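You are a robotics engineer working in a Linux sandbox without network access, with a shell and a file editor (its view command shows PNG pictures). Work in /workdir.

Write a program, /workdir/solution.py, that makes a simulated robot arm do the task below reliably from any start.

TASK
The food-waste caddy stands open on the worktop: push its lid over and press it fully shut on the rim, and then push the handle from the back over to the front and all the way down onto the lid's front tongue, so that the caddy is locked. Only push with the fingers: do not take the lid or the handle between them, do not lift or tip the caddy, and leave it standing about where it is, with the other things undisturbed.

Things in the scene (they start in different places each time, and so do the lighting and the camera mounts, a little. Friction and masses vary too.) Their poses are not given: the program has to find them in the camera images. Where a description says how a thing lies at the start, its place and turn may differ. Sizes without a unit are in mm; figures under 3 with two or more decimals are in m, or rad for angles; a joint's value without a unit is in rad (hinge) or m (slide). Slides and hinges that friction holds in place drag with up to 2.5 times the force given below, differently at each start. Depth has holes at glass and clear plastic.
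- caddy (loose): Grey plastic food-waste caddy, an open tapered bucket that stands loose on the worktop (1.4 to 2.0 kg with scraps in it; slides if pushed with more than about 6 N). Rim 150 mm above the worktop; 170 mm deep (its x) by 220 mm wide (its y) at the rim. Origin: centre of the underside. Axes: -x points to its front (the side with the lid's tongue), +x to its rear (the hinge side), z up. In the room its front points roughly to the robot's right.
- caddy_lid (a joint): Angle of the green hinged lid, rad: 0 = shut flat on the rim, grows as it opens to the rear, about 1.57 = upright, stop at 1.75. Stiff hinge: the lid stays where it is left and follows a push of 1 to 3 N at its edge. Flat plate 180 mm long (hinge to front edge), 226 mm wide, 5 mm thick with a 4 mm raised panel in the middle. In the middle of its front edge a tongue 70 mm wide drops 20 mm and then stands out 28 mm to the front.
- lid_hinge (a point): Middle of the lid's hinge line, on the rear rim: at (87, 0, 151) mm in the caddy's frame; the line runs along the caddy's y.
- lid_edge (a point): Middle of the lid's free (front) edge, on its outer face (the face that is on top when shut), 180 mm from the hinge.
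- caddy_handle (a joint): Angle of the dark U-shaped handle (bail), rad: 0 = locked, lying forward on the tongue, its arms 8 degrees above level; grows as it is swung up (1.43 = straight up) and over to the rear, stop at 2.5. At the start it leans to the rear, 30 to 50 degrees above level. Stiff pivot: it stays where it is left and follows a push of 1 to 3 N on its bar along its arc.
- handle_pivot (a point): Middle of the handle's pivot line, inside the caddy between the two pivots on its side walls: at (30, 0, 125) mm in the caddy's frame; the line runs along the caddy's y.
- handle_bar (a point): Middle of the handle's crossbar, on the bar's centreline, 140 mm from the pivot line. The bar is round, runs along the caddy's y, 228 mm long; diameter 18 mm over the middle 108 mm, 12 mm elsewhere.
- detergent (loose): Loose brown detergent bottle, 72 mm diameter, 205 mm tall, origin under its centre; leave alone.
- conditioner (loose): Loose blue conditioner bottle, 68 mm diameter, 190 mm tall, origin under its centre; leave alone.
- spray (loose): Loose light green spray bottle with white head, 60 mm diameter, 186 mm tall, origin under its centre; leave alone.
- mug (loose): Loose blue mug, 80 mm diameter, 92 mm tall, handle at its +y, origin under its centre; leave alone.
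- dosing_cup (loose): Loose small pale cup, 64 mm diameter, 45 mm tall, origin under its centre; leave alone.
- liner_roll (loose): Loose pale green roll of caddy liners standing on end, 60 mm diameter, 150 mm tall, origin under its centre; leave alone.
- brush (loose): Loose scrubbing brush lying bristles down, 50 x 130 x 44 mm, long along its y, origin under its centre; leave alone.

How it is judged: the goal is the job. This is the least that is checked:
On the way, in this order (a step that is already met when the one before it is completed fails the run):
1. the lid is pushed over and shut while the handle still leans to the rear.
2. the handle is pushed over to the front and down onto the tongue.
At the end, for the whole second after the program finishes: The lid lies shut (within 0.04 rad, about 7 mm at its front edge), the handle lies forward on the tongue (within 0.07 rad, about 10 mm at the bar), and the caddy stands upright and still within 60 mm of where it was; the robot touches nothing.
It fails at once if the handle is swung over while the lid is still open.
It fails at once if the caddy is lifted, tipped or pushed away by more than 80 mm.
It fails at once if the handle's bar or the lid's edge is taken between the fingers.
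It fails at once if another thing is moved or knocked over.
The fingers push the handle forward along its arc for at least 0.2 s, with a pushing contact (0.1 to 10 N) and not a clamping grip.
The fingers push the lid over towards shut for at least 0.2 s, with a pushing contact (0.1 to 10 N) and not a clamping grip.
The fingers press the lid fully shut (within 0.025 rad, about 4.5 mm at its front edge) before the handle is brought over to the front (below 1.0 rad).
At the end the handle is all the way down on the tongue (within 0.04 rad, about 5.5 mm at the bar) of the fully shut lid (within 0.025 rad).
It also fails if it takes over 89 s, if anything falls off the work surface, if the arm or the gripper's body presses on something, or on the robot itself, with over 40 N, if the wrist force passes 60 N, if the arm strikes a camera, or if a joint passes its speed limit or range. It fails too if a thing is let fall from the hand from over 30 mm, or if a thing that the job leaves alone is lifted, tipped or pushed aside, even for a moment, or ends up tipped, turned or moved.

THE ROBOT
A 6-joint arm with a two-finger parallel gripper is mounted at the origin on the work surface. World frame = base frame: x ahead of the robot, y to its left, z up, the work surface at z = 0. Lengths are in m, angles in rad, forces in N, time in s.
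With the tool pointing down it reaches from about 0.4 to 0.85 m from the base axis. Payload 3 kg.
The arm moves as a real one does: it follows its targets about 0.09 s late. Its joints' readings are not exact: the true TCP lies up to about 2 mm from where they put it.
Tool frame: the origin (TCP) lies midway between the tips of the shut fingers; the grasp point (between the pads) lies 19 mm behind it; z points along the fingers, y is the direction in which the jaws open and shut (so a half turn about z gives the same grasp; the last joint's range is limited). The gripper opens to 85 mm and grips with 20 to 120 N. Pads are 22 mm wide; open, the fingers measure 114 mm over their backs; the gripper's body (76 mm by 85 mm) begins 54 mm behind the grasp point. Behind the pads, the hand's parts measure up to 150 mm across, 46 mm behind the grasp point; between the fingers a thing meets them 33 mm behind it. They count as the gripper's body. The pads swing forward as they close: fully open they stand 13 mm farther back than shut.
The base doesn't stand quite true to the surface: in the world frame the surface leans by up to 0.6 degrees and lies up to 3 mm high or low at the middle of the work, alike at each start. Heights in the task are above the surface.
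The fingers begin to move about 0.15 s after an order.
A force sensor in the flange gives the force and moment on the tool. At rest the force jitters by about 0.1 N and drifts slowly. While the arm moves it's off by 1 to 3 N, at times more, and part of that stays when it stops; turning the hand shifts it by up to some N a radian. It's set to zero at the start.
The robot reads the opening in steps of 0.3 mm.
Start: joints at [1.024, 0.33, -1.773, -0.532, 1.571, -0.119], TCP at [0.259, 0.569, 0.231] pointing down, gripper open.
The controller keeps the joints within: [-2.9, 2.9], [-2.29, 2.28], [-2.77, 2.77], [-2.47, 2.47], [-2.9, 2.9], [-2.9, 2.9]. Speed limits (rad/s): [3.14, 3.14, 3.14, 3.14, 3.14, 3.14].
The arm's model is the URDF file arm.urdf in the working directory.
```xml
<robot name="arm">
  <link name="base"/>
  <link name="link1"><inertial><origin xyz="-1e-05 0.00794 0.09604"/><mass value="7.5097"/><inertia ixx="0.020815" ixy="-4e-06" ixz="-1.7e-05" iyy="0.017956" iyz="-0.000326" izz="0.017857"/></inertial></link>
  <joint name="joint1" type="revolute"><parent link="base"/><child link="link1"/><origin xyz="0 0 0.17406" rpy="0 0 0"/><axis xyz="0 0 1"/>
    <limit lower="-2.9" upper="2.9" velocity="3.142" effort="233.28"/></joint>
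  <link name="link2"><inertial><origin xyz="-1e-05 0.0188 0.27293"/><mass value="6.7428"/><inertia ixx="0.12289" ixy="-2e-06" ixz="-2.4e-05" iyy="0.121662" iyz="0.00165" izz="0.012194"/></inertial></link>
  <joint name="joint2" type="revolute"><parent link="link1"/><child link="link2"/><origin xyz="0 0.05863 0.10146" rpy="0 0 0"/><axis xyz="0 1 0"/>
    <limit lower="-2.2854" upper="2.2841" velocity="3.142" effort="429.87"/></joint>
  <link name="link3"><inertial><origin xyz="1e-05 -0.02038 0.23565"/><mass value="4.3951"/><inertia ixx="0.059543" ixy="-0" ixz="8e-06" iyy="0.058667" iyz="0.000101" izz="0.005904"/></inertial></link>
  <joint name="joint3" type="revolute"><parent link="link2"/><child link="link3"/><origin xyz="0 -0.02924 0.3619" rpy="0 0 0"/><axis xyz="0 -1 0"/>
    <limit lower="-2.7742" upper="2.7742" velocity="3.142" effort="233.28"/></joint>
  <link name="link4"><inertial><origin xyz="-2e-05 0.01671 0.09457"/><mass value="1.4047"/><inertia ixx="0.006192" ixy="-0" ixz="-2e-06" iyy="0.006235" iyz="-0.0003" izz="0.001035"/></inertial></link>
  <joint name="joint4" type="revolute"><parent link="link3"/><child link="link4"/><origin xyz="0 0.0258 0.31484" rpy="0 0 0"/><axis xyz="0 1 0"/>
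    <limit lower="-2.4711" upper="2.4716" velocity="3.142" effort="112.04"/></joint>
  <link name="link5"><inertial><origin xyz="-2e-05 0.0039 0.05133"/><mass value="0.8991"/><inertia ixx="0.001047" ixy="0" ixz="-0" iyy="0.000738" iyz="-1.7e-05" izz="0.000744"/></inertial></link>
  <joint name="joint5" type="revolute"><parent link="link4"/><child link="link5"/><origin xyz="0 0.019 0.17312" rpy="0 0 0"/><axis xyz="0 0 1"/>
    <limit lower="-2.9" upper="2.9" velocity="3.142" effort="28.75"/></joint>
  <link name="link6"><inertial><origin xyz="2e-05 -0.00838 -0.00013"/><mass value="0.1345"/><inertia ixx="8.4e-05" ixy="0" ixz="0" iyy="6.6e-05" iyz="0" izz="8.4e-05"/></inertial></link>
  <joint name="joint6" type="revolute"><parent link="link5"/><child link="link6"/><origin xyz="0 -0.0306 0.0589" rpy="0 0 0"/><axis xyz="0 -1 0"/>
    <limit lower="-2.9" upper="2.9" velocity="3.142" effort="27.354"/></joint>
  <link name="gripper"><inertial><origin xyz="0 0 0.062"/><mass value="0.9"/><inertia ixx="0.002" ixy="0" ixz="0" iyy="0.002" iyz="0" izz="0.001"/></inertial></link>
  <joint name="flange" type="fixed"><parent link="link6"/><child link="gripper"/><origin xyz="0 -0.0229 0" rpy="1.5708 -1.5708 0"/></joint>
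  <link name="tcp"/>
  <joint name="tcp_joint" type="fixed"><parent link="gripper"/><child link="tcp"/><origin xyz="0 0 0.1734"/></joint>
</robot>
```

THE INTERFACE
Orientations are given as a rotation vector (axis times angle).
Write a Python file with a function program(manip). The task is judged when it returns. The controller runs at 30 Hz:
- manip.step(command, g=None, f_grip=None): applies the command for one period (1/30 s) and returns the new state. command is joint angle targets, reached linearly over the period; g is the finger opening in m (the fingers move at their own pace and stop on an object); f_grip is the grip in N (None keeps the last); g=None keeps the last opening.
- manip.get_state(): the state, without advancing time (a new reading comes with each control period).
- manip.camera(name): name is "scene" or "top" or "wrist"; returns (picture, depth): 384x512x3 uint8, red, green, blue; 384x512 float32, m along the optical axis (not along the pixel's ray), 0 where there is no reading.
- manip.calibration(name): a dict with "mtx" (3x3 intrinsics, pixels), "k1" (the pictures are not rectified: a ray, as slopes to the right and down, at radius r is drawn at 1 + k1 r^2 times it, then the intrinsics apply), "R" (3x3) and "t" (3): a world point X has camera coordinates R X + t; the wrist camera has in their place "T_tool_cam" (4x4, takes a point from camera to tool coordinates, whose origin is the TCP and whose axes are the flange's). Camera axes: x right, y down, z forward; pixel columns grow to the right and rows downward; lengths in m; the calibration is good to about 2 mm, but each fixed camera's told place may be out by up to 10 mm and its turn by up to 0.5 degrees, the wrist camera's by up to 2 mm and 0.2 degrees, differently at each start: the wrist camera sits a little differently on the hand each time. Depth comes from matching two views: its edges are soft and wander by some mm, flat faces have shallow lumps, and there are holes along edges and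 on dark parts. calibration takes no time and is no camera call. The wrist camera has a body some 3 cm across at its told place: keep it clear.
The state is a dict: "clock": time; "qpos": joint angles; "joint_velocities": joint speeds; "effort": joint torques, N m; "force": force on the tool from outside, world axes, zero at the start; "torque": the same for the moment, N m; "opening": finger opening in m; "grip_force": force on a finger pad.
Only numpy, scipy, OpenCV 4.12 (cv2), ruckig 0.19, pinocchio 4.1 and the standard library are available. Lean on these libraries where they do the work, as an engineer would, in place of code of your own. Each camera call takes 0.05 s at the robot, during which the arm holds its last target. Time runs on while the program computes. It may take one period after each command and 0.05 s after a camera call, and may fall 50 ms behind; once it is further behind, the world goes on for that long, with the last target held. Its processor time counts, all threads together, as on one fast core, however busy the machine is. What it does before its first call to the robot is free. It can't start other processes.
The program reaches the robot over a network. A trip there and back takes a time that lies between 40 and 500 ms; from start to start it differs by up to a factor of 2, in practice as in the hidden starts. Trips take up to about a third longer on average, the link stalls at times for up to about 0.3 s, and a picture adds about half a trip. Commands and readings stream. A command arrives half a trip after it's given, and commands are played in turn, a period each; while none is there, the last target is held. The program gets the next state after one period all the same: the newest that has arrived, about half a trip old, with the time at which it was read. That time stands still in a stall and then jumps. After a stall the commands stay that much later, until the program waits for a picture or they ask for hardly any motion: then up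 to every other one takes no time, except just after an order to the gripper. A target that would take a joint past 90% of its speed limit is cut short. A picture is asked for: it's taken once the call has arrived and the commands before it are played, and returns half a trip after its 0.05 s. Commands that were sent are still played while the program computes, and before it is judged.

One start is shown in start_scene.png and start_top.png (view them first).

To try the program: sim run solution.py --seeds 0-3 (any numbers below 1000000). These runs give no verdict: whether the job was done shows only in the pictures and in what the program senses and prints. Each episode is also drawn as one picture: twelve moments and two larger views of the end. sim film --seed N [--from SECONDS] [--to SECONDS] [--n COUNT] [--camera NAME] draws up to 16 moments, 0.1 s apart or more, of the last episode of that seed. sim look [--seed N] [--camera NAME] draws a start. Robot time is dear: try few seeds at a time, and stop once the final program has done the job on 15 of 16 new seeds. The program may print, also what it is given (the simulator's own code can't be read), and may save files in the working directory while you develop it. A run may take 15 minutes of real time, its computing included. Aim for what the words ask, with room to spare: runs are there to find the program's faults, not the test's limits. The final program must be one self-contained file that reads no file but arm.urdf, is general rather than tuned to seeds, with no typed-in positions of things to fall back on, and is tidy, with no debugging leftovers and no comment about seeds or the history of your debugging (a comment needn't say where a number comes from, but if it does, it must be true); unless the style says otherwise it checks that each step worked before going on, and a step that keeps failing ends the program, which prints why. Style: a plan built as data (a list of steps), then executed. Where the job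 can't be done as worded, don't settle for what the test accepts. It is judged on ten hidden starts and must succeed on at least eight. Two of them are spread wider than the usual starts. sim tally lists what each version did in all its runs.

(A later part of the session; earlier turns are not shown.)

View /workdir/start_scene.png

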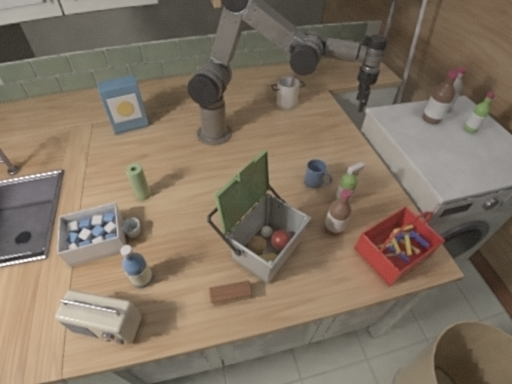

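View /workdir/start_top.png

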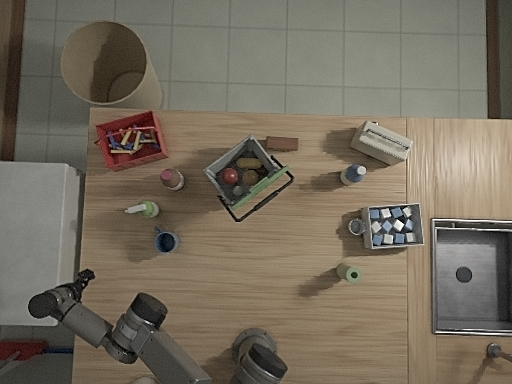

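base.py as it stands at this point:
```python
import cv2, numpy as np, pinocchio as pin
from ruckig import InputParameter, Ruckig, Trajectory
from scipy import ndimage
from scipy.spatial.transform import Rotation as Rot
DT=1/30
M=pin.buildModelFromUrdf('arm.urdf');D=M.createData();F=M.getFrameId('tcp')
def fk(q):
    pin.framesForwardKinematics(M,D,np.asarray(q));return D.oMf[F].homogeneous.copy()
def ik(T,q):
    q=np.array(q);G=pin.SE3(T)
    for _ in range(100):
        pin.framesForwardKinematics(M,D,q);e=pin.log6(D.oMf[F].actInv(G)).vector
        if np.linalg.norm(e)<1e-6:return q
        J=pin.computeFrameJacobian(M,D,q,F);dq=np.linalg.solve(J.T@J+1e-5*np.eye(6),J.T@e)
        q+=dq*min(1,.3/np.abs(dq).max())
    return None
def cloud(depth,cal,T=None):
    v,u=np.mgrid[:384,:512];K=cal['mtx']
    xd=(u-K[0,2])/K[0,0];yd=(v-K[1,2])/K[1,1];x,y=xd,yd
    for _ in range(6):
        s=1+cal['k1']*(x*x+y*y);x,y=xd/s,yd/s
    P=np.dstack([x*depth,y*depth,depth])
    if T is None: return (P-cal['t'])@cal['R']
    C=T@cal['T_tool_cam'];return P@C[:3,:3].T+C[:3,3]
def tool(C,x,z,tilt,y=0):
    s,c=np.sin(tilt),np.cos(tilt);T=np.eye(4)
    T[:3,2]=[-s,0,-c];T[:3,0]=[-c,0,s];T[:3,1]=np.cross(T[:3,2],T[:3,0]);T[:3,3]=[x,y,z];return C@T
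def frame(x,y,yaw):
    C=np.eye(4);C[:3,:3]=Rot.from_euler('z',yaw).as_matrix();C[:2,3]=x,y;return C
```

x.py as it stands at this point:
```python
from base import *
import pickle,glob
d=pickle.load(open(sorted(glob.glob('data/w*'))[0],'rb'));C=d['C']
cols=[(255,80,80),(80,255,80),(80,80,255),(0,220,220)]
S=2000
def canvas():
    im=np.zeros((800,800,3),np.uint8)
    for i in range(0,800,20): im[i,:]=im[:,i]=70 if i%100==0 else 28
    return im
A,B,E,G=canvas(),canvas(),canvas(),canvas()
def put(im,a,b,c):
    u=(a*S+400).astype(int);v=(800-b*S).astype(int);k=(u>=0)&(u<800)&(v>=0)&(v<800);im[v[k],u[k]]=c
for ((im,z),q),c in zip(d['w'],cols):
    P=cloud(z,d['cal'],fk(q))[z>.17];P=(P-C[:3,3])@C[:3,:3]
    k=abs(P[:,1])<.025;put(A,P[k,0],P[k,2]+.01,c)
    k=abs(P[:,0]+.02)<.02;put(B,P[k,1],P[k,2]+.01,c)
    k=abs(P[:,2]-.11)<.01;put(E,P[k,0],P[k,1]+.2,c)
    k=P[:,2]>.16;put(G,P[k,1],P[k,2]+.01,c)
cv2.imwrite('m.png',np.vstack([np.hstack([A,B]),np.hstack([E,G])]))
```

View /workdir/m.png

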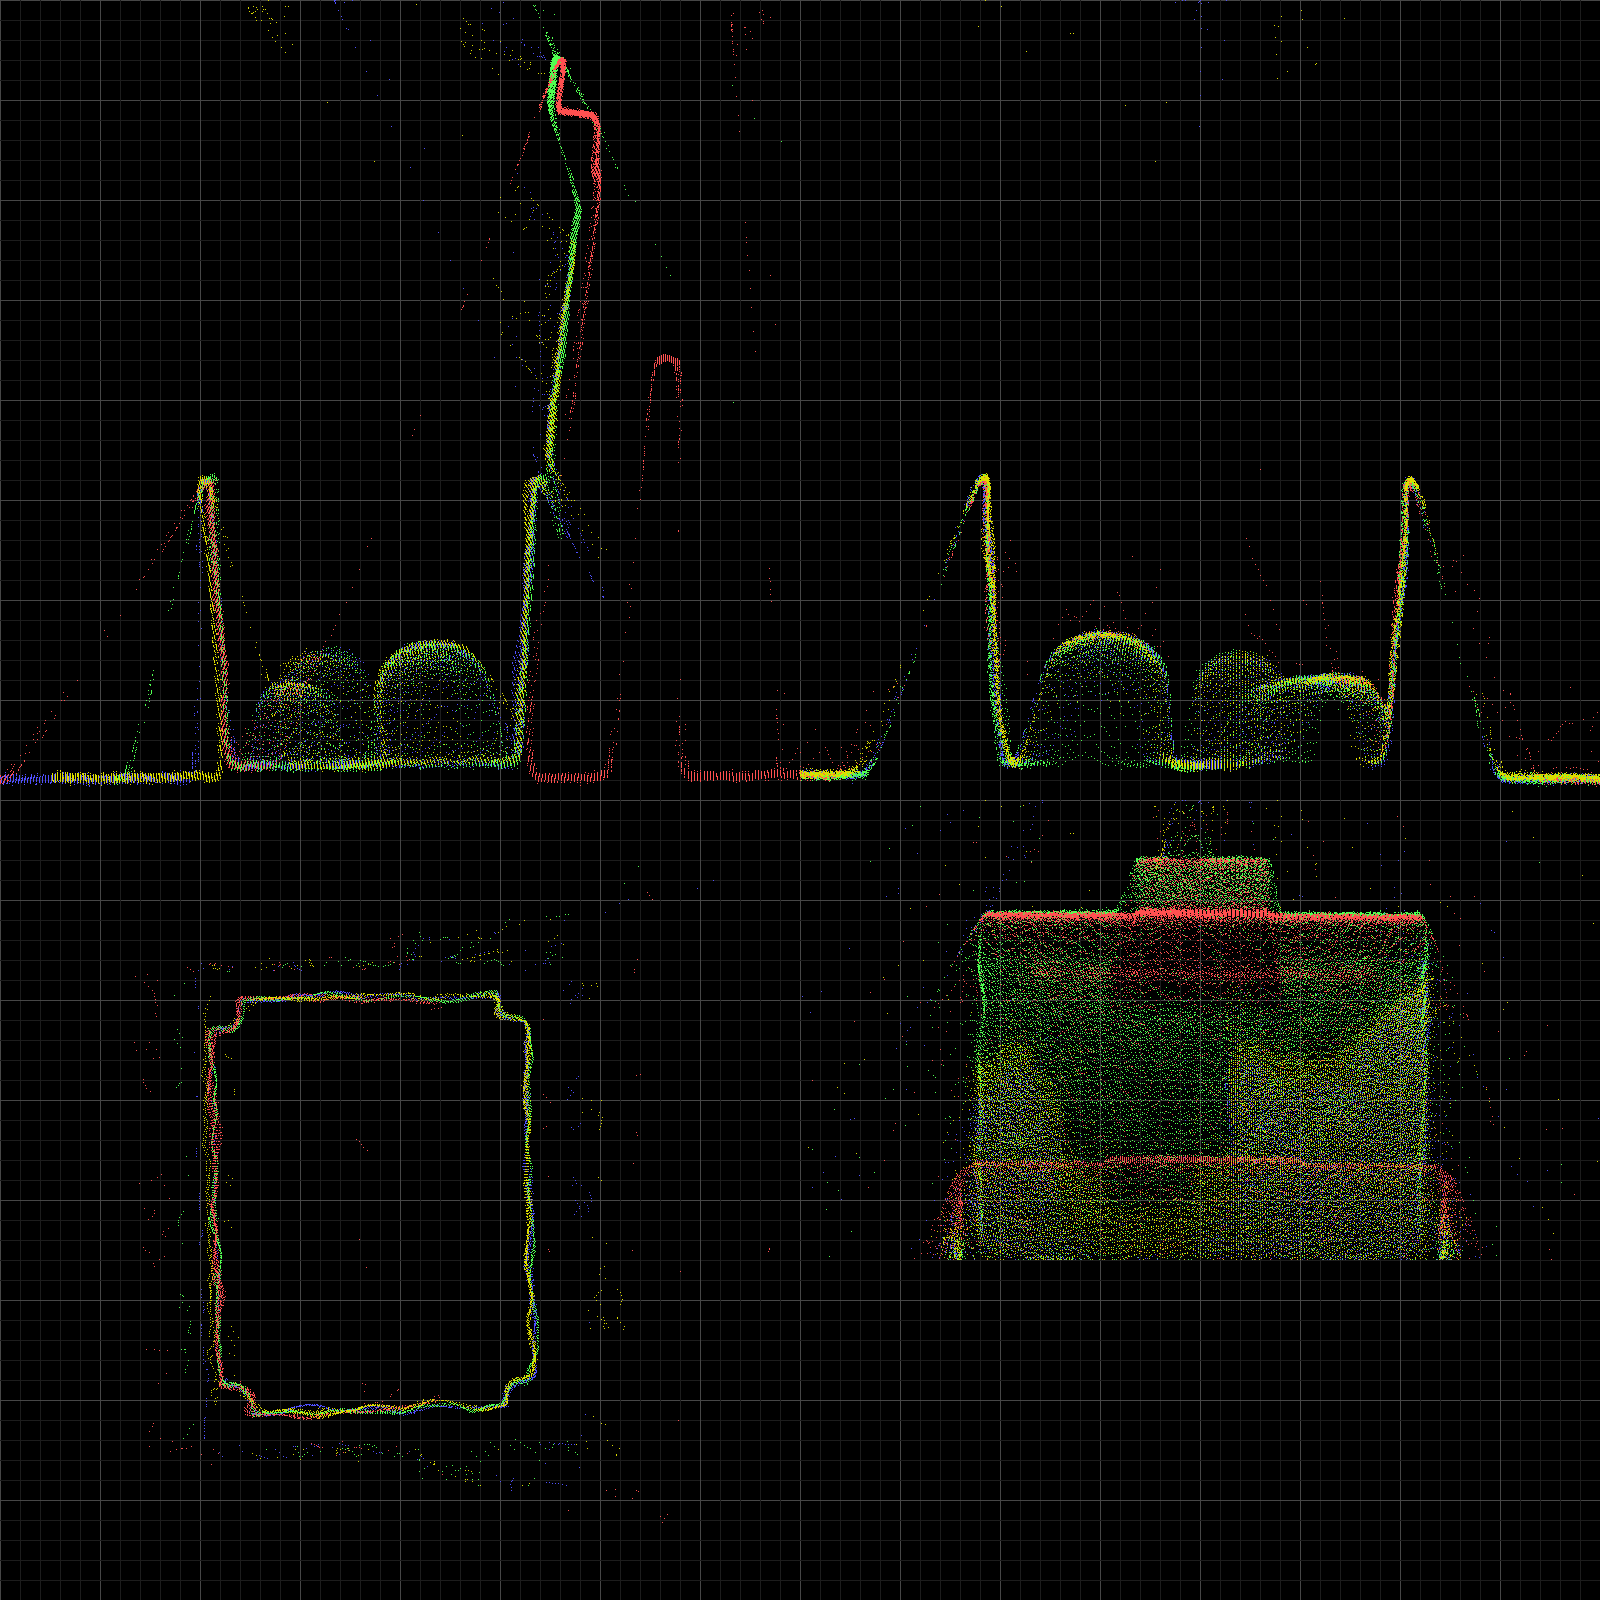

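```bash
cd /workdir; for s in $(seq 8 31); do sim look --seed $s --camera top >/dev/null; done; python3 -c "
import cv2,numpy as np
ims=[cv2.imread(f'pics/look_{i}.png')[100:380,110:410] for i in range(9,33)]
cv2.imwrite('m2.png',np.vstack([np.hstack(ims[i*6:i*6+6]) for i in range(4)]))"
cat > x.py <<'E'
from base import *
import pickle,glob
d=pickle.load(open(sorted(glob.glob('data/w*'))[0],'rb'))
im=np.zeros((600,1500,3),np.uint8)
for i in range(0,1500,50): im[:,i]=60
for i in range(0,600,50): im[i]=60
for ((c,z),q) in d['w']:
    P=cloud(z,d['cal'],np.eye(4))[(z>0)&(z<.17)]
    col=cv2.applyColorMap(np.clip(P[:,0]/.04*255,0,255).astype(np.uint8)[:,None],cv2.COLORMAP_TURBO)[:,0]
    v=np.clip(550+P[:,2]*5000,0,599).astype(int)
    im[v,np.clip(450+P[:,1]*5000,0,1499).astype(int)]=col
    im[v,np.clip(1100+P[:,0]*5000,0,1499).astype(int)]=col
cv2.imwrite('m.png',im)
q0=np.array([0,-.3,-2,0,1.57,0])
for r in (.48,.52,.56,.6):
  for y,lean in ((0,0),(.04,0),(.04,20),(.04,30),(.08,20),(.08,30),(.08,40)):
    out=[]
    for sg in (1,-1):
     for t in (0,10,20,30):
      T=tool(frame(r,0,np.pi),.17,.175,np.radians(t),sg*y);T[:3,:3]=T[:3,:3]@Rot.from_euler('x',sg*lean,degrees=True).as_matrix()
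      q=ik(T,q0);out.append('  -  ' if q is None else '%.2f'%q[2])
    print(r,y,lean,out,np.round(T[:3,2:].T,2).tolist())
E
python3 x.py
```

View /workdir/m.png

View /workdir/m2.png

```text
0.48 0 0 ['-2.74', '-2.91', '  -  ', '  -  ', '-2.74', '-2.91', '  -  ', '  -  '] [[0.5, -0.0, -0.87], [0.31, 0.0, 0.18]]
0.48 0.04 0 ['-2.73', '-2.90', '  -  ', '  -  ', '-2.73', '-2.91', '  -  ', '  -  '] [[0.5, -0.0, -0.87], [0.31, 0.04, 0.18]]
0.48 0.04 20 ['-2.60', '-2.74', '-2.88', '-2.99', '-2.70', '-2.88', '  -  ', '  -  '] [[0.47, -0.34, -0.81], [0.31, 0.04, 0.18]]
0.48 0.04 30 ['-2.52', '-2.64', '-2.75', '-2.84', '-2.66', '-2.82', '-3.00', '  -  '] [[0.43, -0.5, -0.75], [0.31, 0.04, 0.18]]
0.48 0.08 20 ['-2.56', '-2.69', '-2.81', '-2.92', '-2.64', '-2.81', '-2.99', '  -  '] [[0.47, -0.34, -0.81], [0.31, 0.08, 0.18]]
0.48 0.08 30 ['-2.46', '-2.57', '-2.68', '-2.76', '-2.58', '-2.73', '-2.89', '-3.06'] [[0.43, -0.5, -0.75], [0.31, 0.08, 0.18]]
0.48 0.08 40 ['-2.35', '-2.45', '-2.53', '-2.59', '-2.50', '-2.63', '-2.77', '-2.90'] [[0.38, -0.64, -0.66], [0.31, 0.08, 0.18]]
0.52 0 0 ['-2.66', '-2.84', '-3.05', '  -  ', '-2.66', '-2.84', '-3.05', '  -  '] [[0.5, -0.0, -0.87], [0.35, 0.0, 0.18]]
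0.52 0.04 0 ['-2.66', '-2.83', '-3.03', '  -  ', '-2.66', '-2.84', '-3.04', '  -  '] [[0.5, -0.0, -0.87], [0.35, 0.04, 0.18]]
0.52 0.04 20 ['-2.54', '-2.70', '-2.86', '-3.04', '-2.62', '-2.80', '-2.96', '-3.05'] [[0.47, -0.34, -0.81], [0.35, 0.04, 0.18]]
0.52 0.04 30 ['-2.47', '-2.61', '-2.74', '-2.87', '-2.59', '-2.75', '-2.90', '-3.00'] [[0.43, -0.5, -0.75], [0.35, 0.04, 0.18]]
0.52 0.08 20 ['-2.50', '-2.65', '-2.79', '-2.94', '-2.57', '-2.74', '-2.89', '-3.00'] [[0.47, -0.34, -0.81], [0.35, 0.08, 0.18]]
0.52 0.08 30 ['-2.40', '-2.53', '-2.66', '-2.77', '-2.51', '-2.67', '-2.81', '-2.93'] [[0.43, -0.5, -0.75], [0.35, 0.08, 0.18]]
0.52 0.08 40 ['-2.30', '-2.41', '-2.51', '-2.59', '-2.44', '-2.58', '-2.71', '-2.83'] [[0.38, -0.64, -0.66], [0.35, 0.08, 0.18]]
0.56 0 0 ['-2.57', '-2.74', '-2.91', '-3.01', '-2.57', '-2.74', '-2.91', '-3.01'] [[0.5, -0.0, -0.87], [0.39, 0.0, 0.18]]
0.56 0.04 0 ['-2.56', '-2.74', '-2.90', '-3.01', '-2.56', '-2.74', '-2.90', '-2.98'] [[0.5, -0.0, -0.87], [0.39, 0.04, 0.18]]
0.56 0.04 20 ['-2.47', '-2.63', '-2.79', '-2.95', '-2.53', '-2.70', '-2.84', '-2.90'] [[0.47, -0.34, -0.81], [0.39, 0.04, 0.18]]
0.56 0.04 30 ['-2.39', '-2.55', '-2.69', '-2.84', '-2.50', '-2.65', '-2.79', '-2.86'] [[0.43, -0.5, -0.75], [0.39, 0.04, 0.18]]
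0.56 0.08 20 ['-2.42', '-2.58', '-2.73', '-2.88', '-2.48', '-2.64', '-2.79', '-2.87'] [[0.47, -0.34, -0.81], [0.39, 0.08, 0.18]]
0.56 0.08 30 ['-2.33', '-2.48', '-2.61', '-2.75', '-2.43', '-2.58', '-2.72', '-2.81'] [[0.43, -0.5, -0.75], [0.39, 0.08, 0.18]]
0.56 0.08 40 ['-2.23', '-2.35', '-2.47', '-2.57', '-2.36', '-2.50', '-2.64', '-2.74'] [[0.38, -0.64, -0.66], [0.39, 0.08, 0.18]]
0.6 0 0 ['-2.46', '-2.63', '-2.78', '-2.86', '-2.46', '-2.63', '-2.78', '-2.86'] [[0.5, -0.0, -0.87], [0.43, 0.0, 0.18]]
0.6 0.04 0 ['-2.46', '-2.63', '-2.77', '-2.86', '-2.46', '-2.63', '-2.77', '-2.84'] [[0.5, -0.0, -0.87], [0.43, 0.04, 0.18]]
0.6 0.04 20 ['-2.37', '-2.54', '-2.70', '-2.83', '-2.43', '-2.59', '-2.72', '-2.77'] [[0.47, -0.34, -0.81], [0.43, 0.04, 0.18]]
0.6 0.04 30 ['-2.31', '-2.47', '-2.62', '-2.76', '-2.40', '-2.55', '-2.67', '-2.73'] [[0.43, -0.5, -0.75], [0.43, 0.04, 0.18]]
0.6 0.08 20 ['-2.33', '-2.49', '-2.64', '-2.78', '-2.38', '-2.54', '-2.67', '-2.74'] [[0.47, -0.34, -0.81], [0.43, 0.08, 0.18]]
0.6 0.08 30 ['-2.25', '-2.40', '-2.55', '-2.68', '-2.33', '-2.49', '-2.62', '-2.70'] [[0.43, -0.5, -0.75], [0.43, 0.08, 0.18]]
0.6 0.08 40 ['-2.15', '-2.29', '-2.41', '-2.53', '-2.27', '-2.41', '-2.54', '-2.64'] [[0.38, -0.64, -0.66], [0.43, 0.08, 0.18]]
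```

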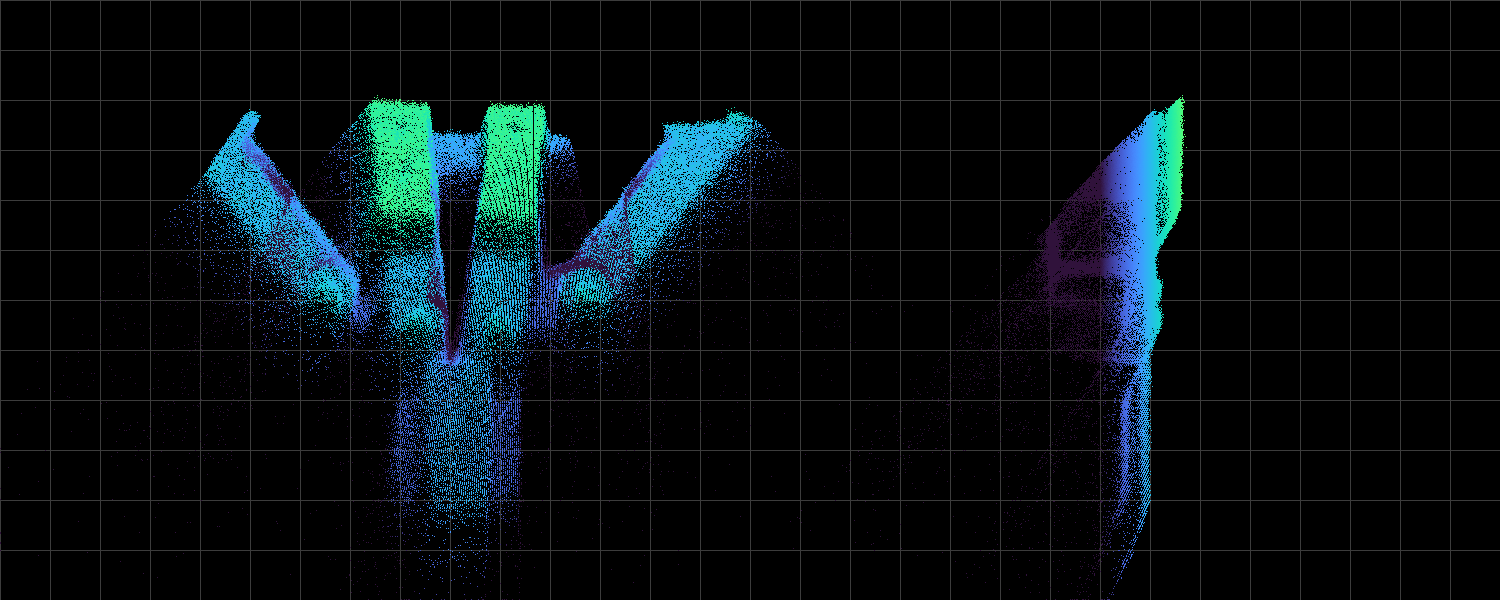

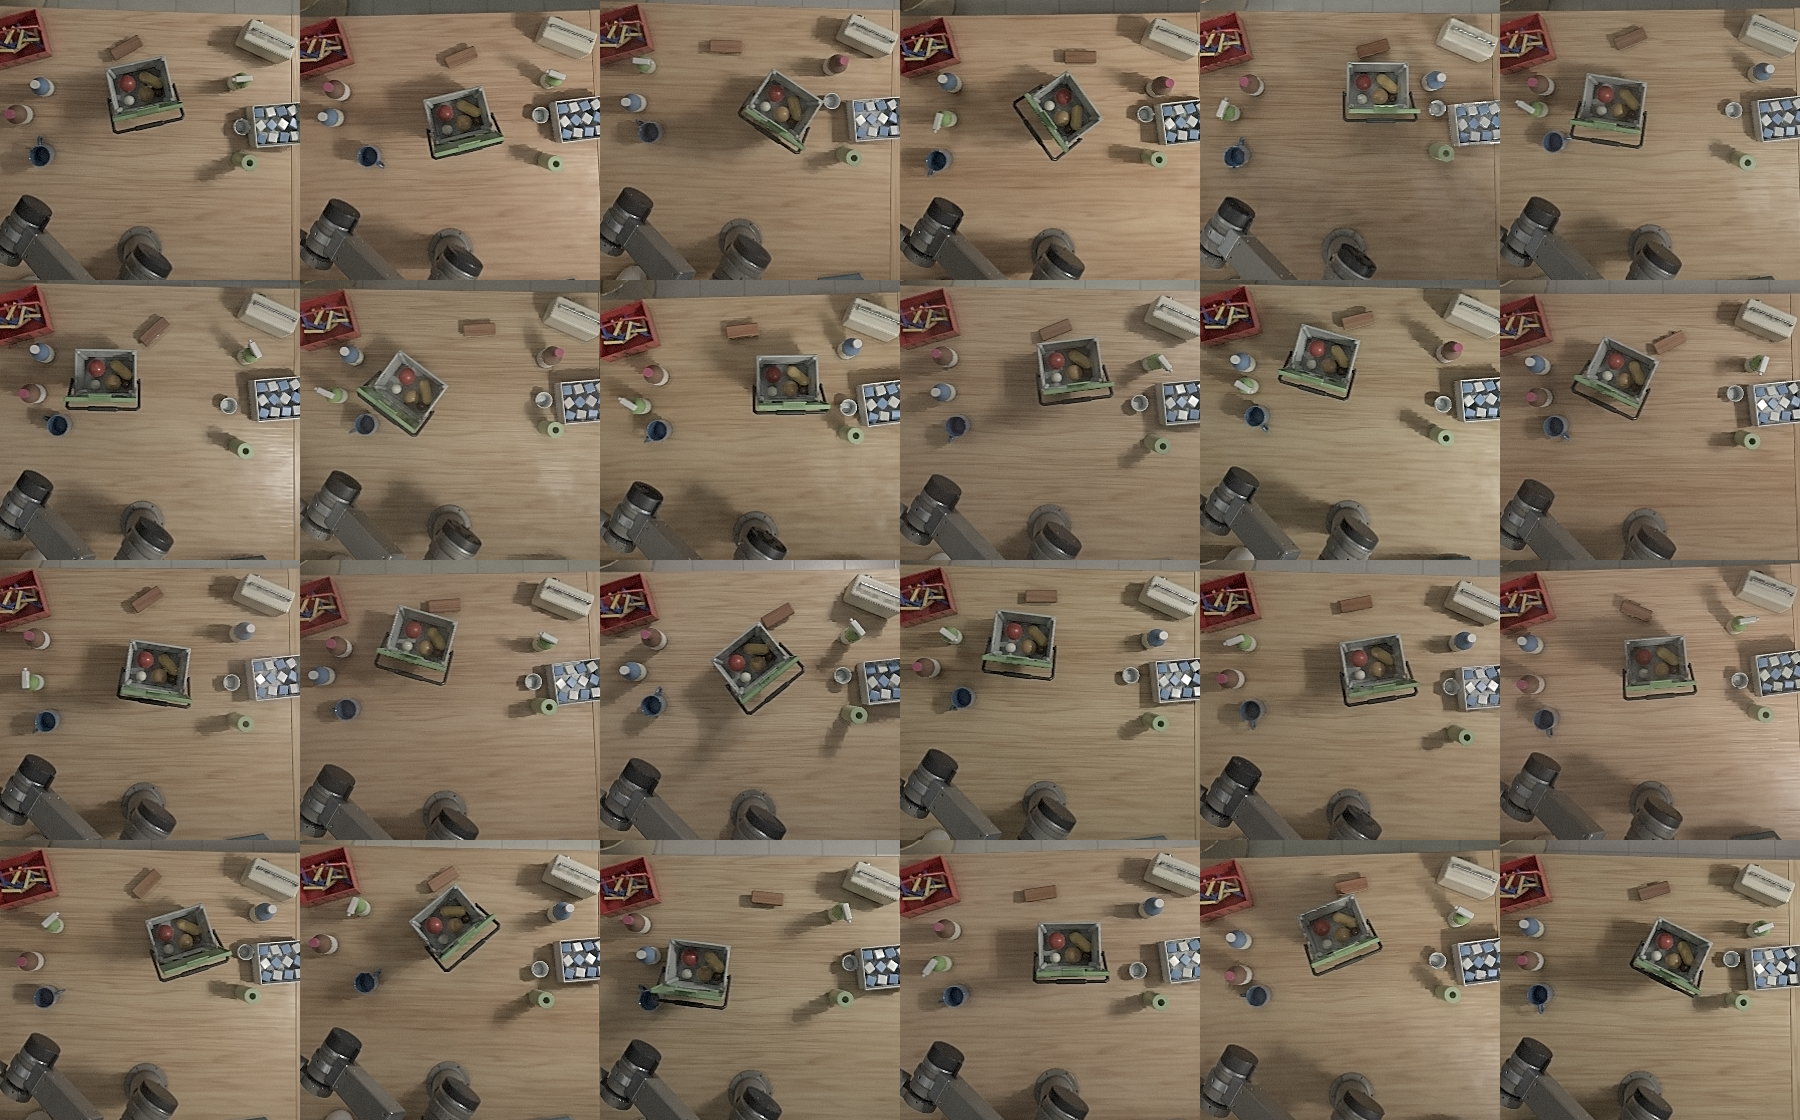

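```bash
cd /workdir; cat > solution.py <<'E'
"""Shut the caddy's lid and lock it with its handle, pushing with shut fingers.

The job is the list PLAN.  Each step turns the latest measurement of the caddy
into a list of motions; these are run, the caddy is measured again with the
wrist camera, and the step is repeated from there if its check is not met.

Unless said otherwise, places are in the caddy's frame (x to the rear, z up).
"""
from dataclasses import dataclass, replace
from typing import Callable

import cv2
import numpy as np
import pinocchio as pin
from ruckig import InputParameter, Ruckig, Trajectory
from scipy import ndimage
from scipy.interpolate import CubicSpline
from scipy.optimize import least_squares
from scipy.spatial.transform import Rotation

# The caddy
HINGE = np.array([0.087, 0.0, 0.151])
LID_LENGTH, LID_WIDTH, LID_THICKNESS, PANEL_HEIGHT = 0.180, 0.226, 0.005, 0.004
LID_STOP = 1.75
PIVOT = np.array([0.030, 0.0, 0.125])
HANDLE_RADIUS, BAR_RADIUS, BAR_HALF_LENGTH = 0.140, 0.009, 0.054
HANDLE_LOCKED_SLOPE = np.radians(8)
HANDLE_STOP = 2.5
RIM_HEIGHT = 0.150
INNER_HALF_SIZE = np.array([0.080, 0.105])      # inside the walls, at the rim
WALL_TAPER = np.array([0.053, 0.065])

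# The robot
PERIOD = 1 / 30
PAD_HALF_WIDTH = 0.011
GRIP_FORCE = 20
JOINT_MARGIN = 0.03
ELBOW_FOLD = 2.60           # a tighter elbow is avoided where there is a choice

# The pushes
CLEAR_HEIGHT = 0.42         # above the open lid's tongue
STANDOFF = 0.012
MOVE_SPEED, APPROACH_SPEED, PUSH_SPEED, PRESS_SPEED = 0.25, 0.12, 0.06, 0.002
PRESS_FROM, PRESS_BEYOND = 0.004, 0.005     # about where the stop is expected
PRESS_FORCE, BLOCKED_FORCE = 5.0, 15.0
HANDLE_OVER = 0.62          # from here on the fingertips push on top of the bar

# The checks
LID_SHUT, HANDLE_DOWN = 0.015, 0.025
TRIES = 3


class Failure(Exception):
    """The job cannot go on."""


class Blocked(Exception):
    """A motion met more force than a push should take."""


# ---------------------------------------------------------------- geometry

def pose(position, rotation=np.eye(3)):
    result = np.eye(4)
    result[:3, :3], result[:3, 3] = rotation, position
    return result


def planar(x, y, yaw):
    return pose([x, y, 0.0], Rotation.from_euler("z", yaw).as_matrix())


def shifted(frame, offset):
    return pose(frame[:3, 3] + offset, frame[:3, :3])


def into(frame, points):
    return (points - frame[:3, 3]) @ frame[:3, :3]


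def radial(slope):
    """Direction that rises by `slope` from the caddy's front."""
    return np.array([-np.cos(slope), 0.0, np.sin(slope)])


def lid_frame(angle):
    """At the hinge; -x runs to the lid's free edge, z out of its outer face."""
    return pose(HINGE, Rotation.from_euler("y", angle).as_matrix())


def bar_centre(angle):
    return PIVOT + HANDLE_RADIUS * radial(angle + HANDLE_LOCKED_SLOPE)


def attitude(tilt=0.0, lean=0.0):
    """Fingers down with their flat side to the front; the tips are then swung
    to the front by `tilt` and towards -y by `lean`."""
    return Rotation.from_euler("YX", [np.pi + tilt, lean]).as_matrix()


@dataclass(frozen=True)
class Caddy:
    frame: np.ndarray       # its pose in the world
    lid: float
    handle: float | None = None     # None while the bar is not seen

    def at(self, position, rotation=attitude()):
        return self.frame @ pose(position, rotation)


# -------------------------------------------------------------- perception

class View:
    """One picture, as a ray and a point in the world for every pixel."""

    def __init__(self, manip, name, tool=None):
        picture, depth = manip.camera(name)
        told = manip.calibration(name)
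        if tool is None:
            camera = np.linalg.inv(pose(told["t"], told["R"]))
        else:
            camera = tool @ told["T_tool_cam"]
        rows, columns = depth.shape
        slopes = np.dstack(cv2.initInverseRectificationMap(
            np.asarray(told["mtx"]), np.array([told["k1"], 0.0, 0.0, 0.0]), None,
            np.eye(3), (columns, rows), cv2.CV_32FC1) + (np.ones_like(depth),))
        self.eye = camera[:3, 3]
        self.rays = slopes @ camera[:3, :3].T
        self.points = self.eye + self.rays * depth[..., None]
        self.valid = depth > 0
        self.rgb = cv2.GaussianBlur(picture, (3, 3), 0).astype(float) + 1
        red, green, blue = np.moveaxis(self.rgb, 2, 0)
        self.green = (green > 1.04 * red) & (green > 1.2 * blue)


def thinned(points, count=1500):
    return points[::max(1, len(points) // count)]


def robust_fit(residuals, start, scales):
    """Least squares that shuts out outliers more and more tightly."""
    for scale in scales:
        start = least_squares(residuals, start, loss="arctan", f_scale=scale,
                              xtol=1e-4, ftol=1e-4, max_nfev=25).x
    return start


def wall_distance(points):
    half = INNER_HALF_SIZE - WALL_TAPER * (RIM_HEIGHT - points[:, 2:])
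    return (np.abs(points[:, :2]) - half).max(axis=1)


def fit_walls(frame, points):
    """Fit the open bucket to world points, starting from `frame`; returns the
    better frame and the share of the walls' length that was seen."""
    points = into(frame, points)
    points = thinned(points[(np.abs(points[:, 2] - 0.115) < 0.03)
                            & (wall_distance(points) < 0.045)])
    if len(points) < 50:
        return frame, 0.0
    move = planar(*robust_fit(lambda p: wall_distance(into(planar(*p), points)),
                              np.zeros(3), (0.025, 0.01, 0.003)))
    points = into(move, points)
    on_wall = points[np.abs(wall_distance(points)) < 0.006]
    sectors, _ = np.histogram(np.arctan2(on_wall[:, 1], on_wall[:, 0]), 36, (-np.pi, np.pi))
    return frame @ move, np.mean(sectors >= 3)


def find_caddy(views):
    """A rough pose from the fixed cameras: the open lid is the largest green
    thing taller than the bottles, and the bucket lies to one side of it."""
    points = np.vstack([view.points[view.valid] for view in views])
    green = np.concatenate([view.green[view.valid] for view in views])
    reach = np.hypot(points[:, 0], points[:, 1])
    near = (points[:, 0] > 0.1) & (reach > 0.25) & (reach < 0.95)
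    lid = points[near & green & (points[:, 2] > 0.22) & (points[:, 2] < 0.34), :2]
    if len(lid) < 50:
        return None
    cells = tuple(((lid - lid.min(axis=0)) / 0.02).astype(int).T)
    grid = np.zeros(np.max(cells, axis=1) + 1, bool)
    grid[cells] = True
    labels = ndimage.label(grid, np.ones((3, 3)))[0][cells]
    lid = lid[labels == np.bincount(labels).argmax()]
    axes = np.linalg.svd(lid - lid.mean(axis=0), full_matrices=False)[2]
    middle = np.percentile(lid @ axes.T, [2, 98], axis=0).mean(axis=0) @ axes
    fits = [fit_walls(planar(*(middle - HINGE[0] * rear), np.arctan2(rear[1], rear[0])),
                      points[near]) for rear in (axes[1], -axes[1])]
    frame, seen = max(fits, key=lambda fit: fit[1])
    return Caddy(frame, np.pi / 2) if seen > 0.55 else None


def fit_worktop(frame, points):
    """Stand `frame` on the worktop as it is seen around the caddy."""
    points = into(frame, points)
    points = thinned(points[(np.abs(points[:, 2]) < 0.02) & (wall_distance(points) > 0.03)
                            & (np.hypot(points[:, 0], points[:, 1]) < 0.3)])
    if len(points) < 200:
        return None
    dx, dy, height = robust_fit(lambda p: points[:, :2] @ p[:2] + p[2] - points[:, 2],
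                                np.zeros(3), (0.01, 0.002))
    return frame @ pose([0, 0, height], Rotation.from_rotvec([dy, -dx, 0]).as_matrix())


def fit_lid_angle(frame, view):
    """The lid's angle, from the strips of plain plate beside the raised panel."""
    points = into(frame, view.points[view.valid & view.green]) - HINGE
    radius = np.hypot(points[:, 0], points[:, 2])
    side = np.abs(points[:, 1])
    on_plate = (radius > 0.09) & (radius < 0.172) & (side > 0.092) & (side < 0.106)
    if on_plate.sum() < 30:
        return None
    angle = np.median(np.arctan2(points[on_plate, 2], -points[on_plate, 0]))
    if into(frame @ lid_frame(angle), view.eye)[2] > 0:
        angle -= LID_THICKNESS / np.median(radius[on_plate])
    return angle


def fit_lid_outline(frame, angle, view):
    """Fit the outline of the lid's outer face to the edge of its green patch."""
    face = frame @ lid_frame(angle) @ pose([0, 0, LID_THICKNESS])
    edge = view.green & ~ndimage.binary_erosion(view.green, border_value=1)
    eye, rays = into(face, view.eye), view.rays[edge] @ face[:3, :3]
    points = eye - rays * eye[2] / rays[:, 2:]
    half = np.array([LID_LENGTH, LID_WIDTH]) / 2

    def distance(move):
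        moved = into(lid_frame(angle), into(planar(*move), local))
        return (np.abs(moved[:, :2] + [half[0], 0]) - half).max(axis=1)

    local = into(frame, points @ face[:3, :3].T + face[:3, 3])
    local = local[np.abs(distance(np.zeros(3))) < 0.05]
    if len(local) < 200:
        return None
    move = robust_fit(distance, np.zeros(3), (0.025, 0.008, 0.002))
    return frame @ planar(*move) if np.sum(np.abs(distance(move)) < 0.003) > 200 else None


def fit_handle_angle(frame, view):
    """The handle's angle, from the points on the thick middle of its bar."""
    points = into(frame, view.points[view.valid & ~view.green])
    radius = np.linalg.norm((points - PIVOT)[:, ::2], axis=1)
    points = thinned(points[(np.abs(points[:, 1]) < BAR_HALF_LENGTH) & (points[:, 2] > 0.13)
                            & (np.abs(radius - HANDLE_RADIUS) < 0.015)])
    eye = into(frame, view.eye)

    def distance(angle):
        """To the half of the bar that faces the camera."""
        centre = bar_centre(angle)
        offset, facing = (points - centre)[:, ::2], (eye - centre)[::2]
        behind = np.minimum(offset @ facing / np.linalg.norm(facing), 0)
        return np.hypot(np.linalg.norm(offset, axis=1) - BAR_RADIUS, behind)

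    def support(angle):
        return np.sum(distance(angle) < 0.003)

    best = max(np.arange(-0.05, HANDLE_STOP + 0.1, 0.01), key=support)
    if support(best) < 100:
        return None
    return robust_fit(lambda p: distance(p[0]), [best], (0.003,))[0]


def measure_caddy(caddy, view):
    """Refine the pose and read both joints from a wrist picture, or None."""
    points = view.points[view.valid]
    frame = fit_worktop(caddy.frame, points)
    if frame is None:
        return None
    open_frame, seen = fit_walls(frame, points)
    lid = fit_lid_angle(open_frame, view) if seen > 0.7 else None
    if lid is not None and lid > 1.0:
        return Caddy(open_frame, lid)
    for _ in range(2):
        lid = fit_lid_angle(frame, view)
        frame = None if lid is None else fit_lid_outline(frame, lid, view)
        if frame is None:
            return None
    return Caddy(frame, lid, fit_handle_angle(frame, view))


# --------------------------------------------------------------------- arm

def timed(start, goal, speed, acceleration):
    """Jerk-limited positions from rest to rest, one for each period."""
    count = len(start)
    request = InputParameter(count)
    request.current_position, request.target_position = list(start), list(goal)
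    request.max_velocity = [speed] * count
    request.max_acceleration = [acceleration] * count
    request.max_jerk = [6 * acceleration] * count
    trajectory = Trajectory(count)
    Ruckig(count).calculate(request, trajectory)
    times = np.arange(PERIOD, trajectory.duration + PERIOD, PERIOD)
    return np.array([trajectory.at_time(min(t, trajectory.duration))[0] for t in times])


class Arm:
    def __init__(self, manip):
        self.manip = manip
        self.model = pin.buildModelFromUrdf("arm.urdf")
        self.data = self.model.createData()
        self.tcp = self.model.getFrameId("tcp")
        self.state = manip.get_state()
        self.target = np.array(self.state["qpos"])

    def tool(self, joints=None):
        """The tool's pose at `joints`, by default at the last target."""
        pin.framesForwardKinematics(self.model, self.data,
                                    self.target if joints is None else joints)
        return self.data.oMf[self.tcp].homogeneous.copy()

    def solve(self, goal, joints):
        """Joint angles near `joints` that put the tool at `goal`, or None."""
        for _ in range(100):
            error = pin.log6(np.linalg.inv(self.tool(joints)) @ goal).vector
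            if np.linalg.norm(error) < 1e-6:
                room = np.minimum(joints - self.model.lowerPositionLimit,
                                  self.model.upperPositionLimit - joints)
                return joints if room.min() > JOINT_MARGIN else None
            jacobian = pin.computeFrameJacobian(self.model, self.data, joints, self.tcp)
            change = np.linalg.solve(jacobian.T @ jacobian + 1e-5 * np.eye(6), jacobian.T @ error)
            joints = joints + change * min(1.0, 0.2 / np.abs(change).max())
        return None

    def reach(self, goal, joints):
        joints = self.solve(goal, joints)
        if joints is None:
            raise Failure(f"the arm cannot reach {np.round(goal[:3, 3], 3)}")
        return joints

    def send(self, joints):
        self.target = joints
        self.state = self.manip.step(joints, g=0.0, f_grip=GRIP_FORCE)

    def settle(self):
        """Hold until the readings show the arm at rest on its target."""
        still = 0
        for _ in range(60):
            self.send(self.target)
            arrived = (np.abs(self.state["qpos"] - self.target).max() < 0.002
                       and np.abs(self.state["joint_velocities"]).max() < 0.01)
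            still = still + 1 if arrived else 0
            if still == 3:
                return

    def force_at_rest(self):
        self.settle()
        readings = []
        for _ in range(5):
            self.send(self.target)
            readings.append(self.state["force"])
        return np.mean(readings, axis=0)


# ----------------------------------------------------------------- motions

@dataclass
class Travel:
    """A free move in joint space."""
    goal: np.ndarray

    def run(self, arm):
        for joints in timed(arm.target, arm.reach(self.goal, arm.target), 1.0, 2.0):
            arm.send(joints)


@dataclass
class Follow:
    """Take the tool through poses, in straight lines; guarded, it stops if blocked."""
    poses: list
    speed: float
    guarded: bool = False

    def run(self, arm):
        path, lengths, last = [arm.target], [0.0], arm.tool()
        for goal in self.poses:
            shift = goal[:3, 3] - last[:3, 3]
            turn = pin.log3(last[:3, :3].T @ goal[:3, :3])
            length = max(np.linalg.norm(shift), 0.25 * np.linalg.norm(turn))
            count = int(np.ceil(length / 0.005)) if length > 1e-4 else 0
            for share in np.linspace(0, 1, count + 1)[1:]:
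                between = pose(last[:3, 3] + share * shift, last[:3, :3] @ pin.exp3(share * turn))
                path.append(arm.reach(between, path[-1]))
                lengths.append(lengths[-1] + length / count)
            last = goal
        if len(path) < 2:
            return
        targets = CubicSpline(lengths, path)(timed([0], lengths[-1:], self.speed, 3 * self.speed)[:, 0])
        zero = arm.force_at_rest() if self.guarded else None
        for joints in targets:
            arm.send(joints)
            if self.guarded and np.linalg.norm(arm.state["force"] - zero) > BLOCKED_FORCE:
                raise Blocked


@dataclass
class Press:
    """Creep along the fingers until they meet a firm stop."""
    distance: float

    def run(self, arm):
        zero, start = arm.force_at_rest(), arm.tool()
        along = start[:3, 2]
        for depth in np.arange(0, self.distance, PRESS_SPEED * PERIOD):
            arm.send(arm.reach(shifted(start, depth * along), arm.target))
            if (zero - arm.state["force"]) @ along > PRESS_FORCE:
                return


@dataclass
class Withdraw:
    """Draw the fingers back along their own length."""
    distance: float

    def run(self, arm):
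        Follow([arm.tool() @ pose([0, 0, -self.distance])], APPROACH_SPEED).run(arm)


# ------------------------------------------------------------------- steps

def rise(arm, caddy):
    tool = arm.tool()
    return [Follow([shifted(tool, [0, 0, max(0.0, CLEAR_HEIGHT - tool[2, 3])])], MOVE_SPEED)]


def shut_lid(arm, caddy):
    """Push near the free edge with the fingertips' front corner.  The contact
    creeps towards the hinge, so that friction holds the caddy down."""
    def touching(angle):
        radius = np.interp(angle, [0, np.pi / 2], [0.150, 0.168])
        height = LID_THICKNESS + np.interp(angle, [0.2, 0.8], [PANEL_HEIGHT, 0])
        corner = (lid_frame(angle) @ [-radius, 0, height, 1])[:3]
        return caddy.at(corner + [PAD_HALF_WIDTH, 0, 0])

    start = caddy.lid + 1.5 * STANDOFF / LID_LENGTH
    arc = [touching(angle) for angle in np.linspace(start, PRESS_FROM / 0.150, 40)]
    return [Travel(shifted(arc[0], [0, 0, 0.07])),
            Follow(arc[:1], APPROACH_SPEED),
            Follow(arc[1:], PUSH_SPEED, guarded=True),
            Press(PRESS_FROM + PRESS_BEYOND),
            Withdraw(0.12)]


def swing_handle(arm, caddy):
    """Push the bar over the top with the fingers' flat side.  They slide up the
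    bar while it rises and down it afterwards, so that friction helps."""
    def touching(angle, tilt, lean, gap=0.0):
        rotation = attitude(np.interp(angle, [1.4, caddy.handle], [0, tilt]), lean)
        depth = np.interp(angle, [HANDLE_OVER, 1.8, HANDLE_STOP], [0.022, 0.012, 0.026])
        contact = bar_centre(angle) + [0, 0.04 * np.sign(lean), 0]
        return caddy.at(contact - (BAR_RADIUS + PAD_HALF_WIDTH + gap) * rotation[:, 0]
                        + depth * rotation[:, 2], rotation)

    def fold(choice):
        joints = arm.solve(touching(caddy.handle, *choice, STANDOFF), arm.target)
        return np.inf if joints is None else max(abs(joints[2]), ELBOW_FOLD)

    # Behind the caddy the arm is folded tight; leaning the hand sideways eases it.
    choice = min(np.radians([(0, 0), (0, 15), (0, -15), (0, 25), (0, -25)]), key=fold)
    behind = touching(caddy.handle, *choice, STANDOFF)
    arc = [touching(angle, *choice) for angle in np.linspace(caddy.handle, HANDLE_OVER, 40)]
    return [Travel(shifted(behind, [0, 0, 0.10])),
            Follow([behind], APPROACH_SPEED, guarded=True),
            Follow(arc, PUSH_SPEED, guarded=True),
            Follow([shifted(arc[-1], STANDOFF * caddy.frame[:3, 0])], APPROACH_SPEED),
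            Withdraw(0.08)]


def press_handle(arm, caddy):
    """Push the bar down with the fingertips, set a little to the front of it
    so that they pass the lid's edge."""
    def touching(angle):
        rotation = attitude(min(0.6 * angle, 0.4))
        return caddy.at(bar_centre(angle) - BAR_RADIUS * rotation[:, 2] + 0.002 * rotation[:, 0],
                        rotation)

    start = caddy.handle + STANDOFF / HANDLE_RADIUS
    arc = [touching(angle) for angle in np.linspace(start, PRESS_FROM / HANDLE_RADIUS, 20)]
    return [Travel(arc[0] @ pose([0, 0, -0.05])),
            Follow(arc[:1], APPROACH_SPEED),
            Follow(arc[1:], PUSH_SPEED, guarded=True),
            Press(PRESS_FROM + PRESS_BEYOND),
            Withdraw(0.08)]


def lid_is_shut(caddy):
    return caddy.lid < LID_SHUT and caddy.handle is not None


def handle_is_over(caddy):
    return caddy.handle is not None and caddy.handle < HANDLE_OVER + 0.25


def is_locked(caddy):
    return lid_is_shut(caddy) and caddy.handle < HANDLE_DOWN


@dataclass
class Step:
    name: str
    motions: Callable       # (arm, caddy) -> list of motions
    look_from: tuple        # the tool's place for the picture that follows them
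    check: Callable         # caddy -> did it work?


PLAN = [
    Step("measure the caddy", rise, (0.06, 0, 0.44), lambda caddy: caddy.lid < LID_STOP + 0.1),
    Step("shut the lid", shut_lid, (0.07, 0, 0.46), lid_is_shut),
    Step("swing the handle over", swing_handle, (0.01, 0, 0.40), handle_is_over),
    Step("press the handle down", press_handle, (0.01, 0, 0.40), is_locked),
]


# --------------------------------------------------------------- execution

def locate(manip):
    for _ in range(TRIES):
        caddy = find_caddy([View(manip, "top"), View(manip, "scene")])
        if caddy is not None:
            return caddy
    raise Failure("the fixed cameras show no open caddy")


def look(arm, caddy, place):
    """Measure the caddy with the wrist camera, moving a little if that fails."""
    for offset in ([0, 0, 0], [0.025, 0.02, 0.02], [-0.025, -0.02, 0.02]):
        Travel(caddy.at(np.add(place, offset))).run(arm)
        arm.settle()
        measured = measure_caddy(caddy, View(arm.manip, "wrist", arm.tool()))
        if measured is not None:
            return measured
    raise Failure("the wrist camera cannot make out the caddy")


def execute(step, arm, caddy):
    for _ in range(TRIES):
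        try:
            for motion in step.motions(arm, caddy):
                motion.run(arm)
        except Blocked:
            print(f"{step.name}: blocked, drawing back")
            Withdraw(0.10).run(arm)
        caddy = look(arm, caddy, step.look_from)
        handle = "not seen" if caddy.handle is None else f"{caddy.handle:.3f} rad"
        print(f"{step.name}: lid {caddy.lid:.3f} rad, handle {handle}")
        if step.check(caddy):
            return caddy
    raise Failure(f"could not {step.name} in {TRIES} tries")


def program(manip):
    arm = Arm(manip)
    try:
        caddy = locate(manip)
        for step in PLAN:
            caddy = execute(step, arm, caddy)
    except Failure as reason:
        print(f"Stopped: {reason}")
    else:
        print("The caddy is shut and locked.")
E
cat > t.py <<'E'
from solution import *
import pickle,glob,time
np.set_printoptions(precision=4,suppress=True)
d=pickle.load(open(sorted(glob.glob('data/w*'))[0],'rb'))
class M:
    def camera(s,n): return s.im if n=='wrist' else d[n][0]
    def calibration(s,n): return d['cal'] if n=='wrist' else d[n][1]
    def get_state(s): return {'qpos':np.zeros(6)}
m=M();arm=Arm(m)
t=time.time();c=locate(m);print(c,time.time()-t)
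import base
v=View(m,'scene');print(np.abs(v.points-base.cloud(d['scene'][0][1],d['scene'][1])).max())
for w in d['w']:
    m.im=w[0];t=time.time();print(measure_caddy(c,View(m,'wrist',arm.tool(w[1]))),time.time()-t)
print(attitude(.3,0),attitude(0,.3))
E
python3 t.py
```

```text
Caddy(frame=array([[-0.8617, -0.5075,  0.    ,  0.5306],
       [ 0.5075, -0.8617,  0.    ,  0.0449],
       [ 0.    ,  0.    ,  1.    ,  0.    ],
       [ 0.    ,  0.    ,  0.    ,  1.    ]]), lid=1.5707963267948966, handle=None) 0.27179384231567383
6.683814147834255e-05
Caddy(frame=array([[-0.8614, -0.508 ,  0.0029,  0.53  ],
       [ 0.508 , -0.8613, -0.0079,  0.0469],
       [ 0.0066, -0.0053,  1.    ,  0.0017],
       [ 0.    ,  0.    ,  0.    ,  1.    ]]), lid=np.float64(1.695117631313977), handle=None) 0.08206558227539062
Caddy(frame=array([[-0.8602, -0.51  ,  0.0031,  0.5304],
       [ 0.51  , -0.8602, -0.0078,  0.0472],
       [ 0.0066, -0.0051,  1.    ,  0.0016],
       [ 0.    ,  0.    ,  0.    ,  1.    ]]), lid=np.float64(1.6958482977795077), handle=None) 0.08577466011047363
None 0.10035872459411621
Caddy(frame=array([[-0.8595, -0.5111,  0.0025,  0.5306],
       [ 0.511 , -0.8595, -0.0083,  0.0466],
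       [ 0.0064, -0.0058,  1.    ,  0.0024],
       [ 0.    ,  0.    ,  0.    ,  1.    ]]), lid=np.float64(1.7034045618801736), handle=None) 0.0826864242553711
[[-0.9553  0.     -0.2955]
 [ 0.      1.      0.    ]
 [ 0.2955  0.     -0.9553]] [[-1.      0.      0.    ]
 [ 0.      0.9553 -0.2955]
 [-0.     -0.2955 -0.9553]]
```

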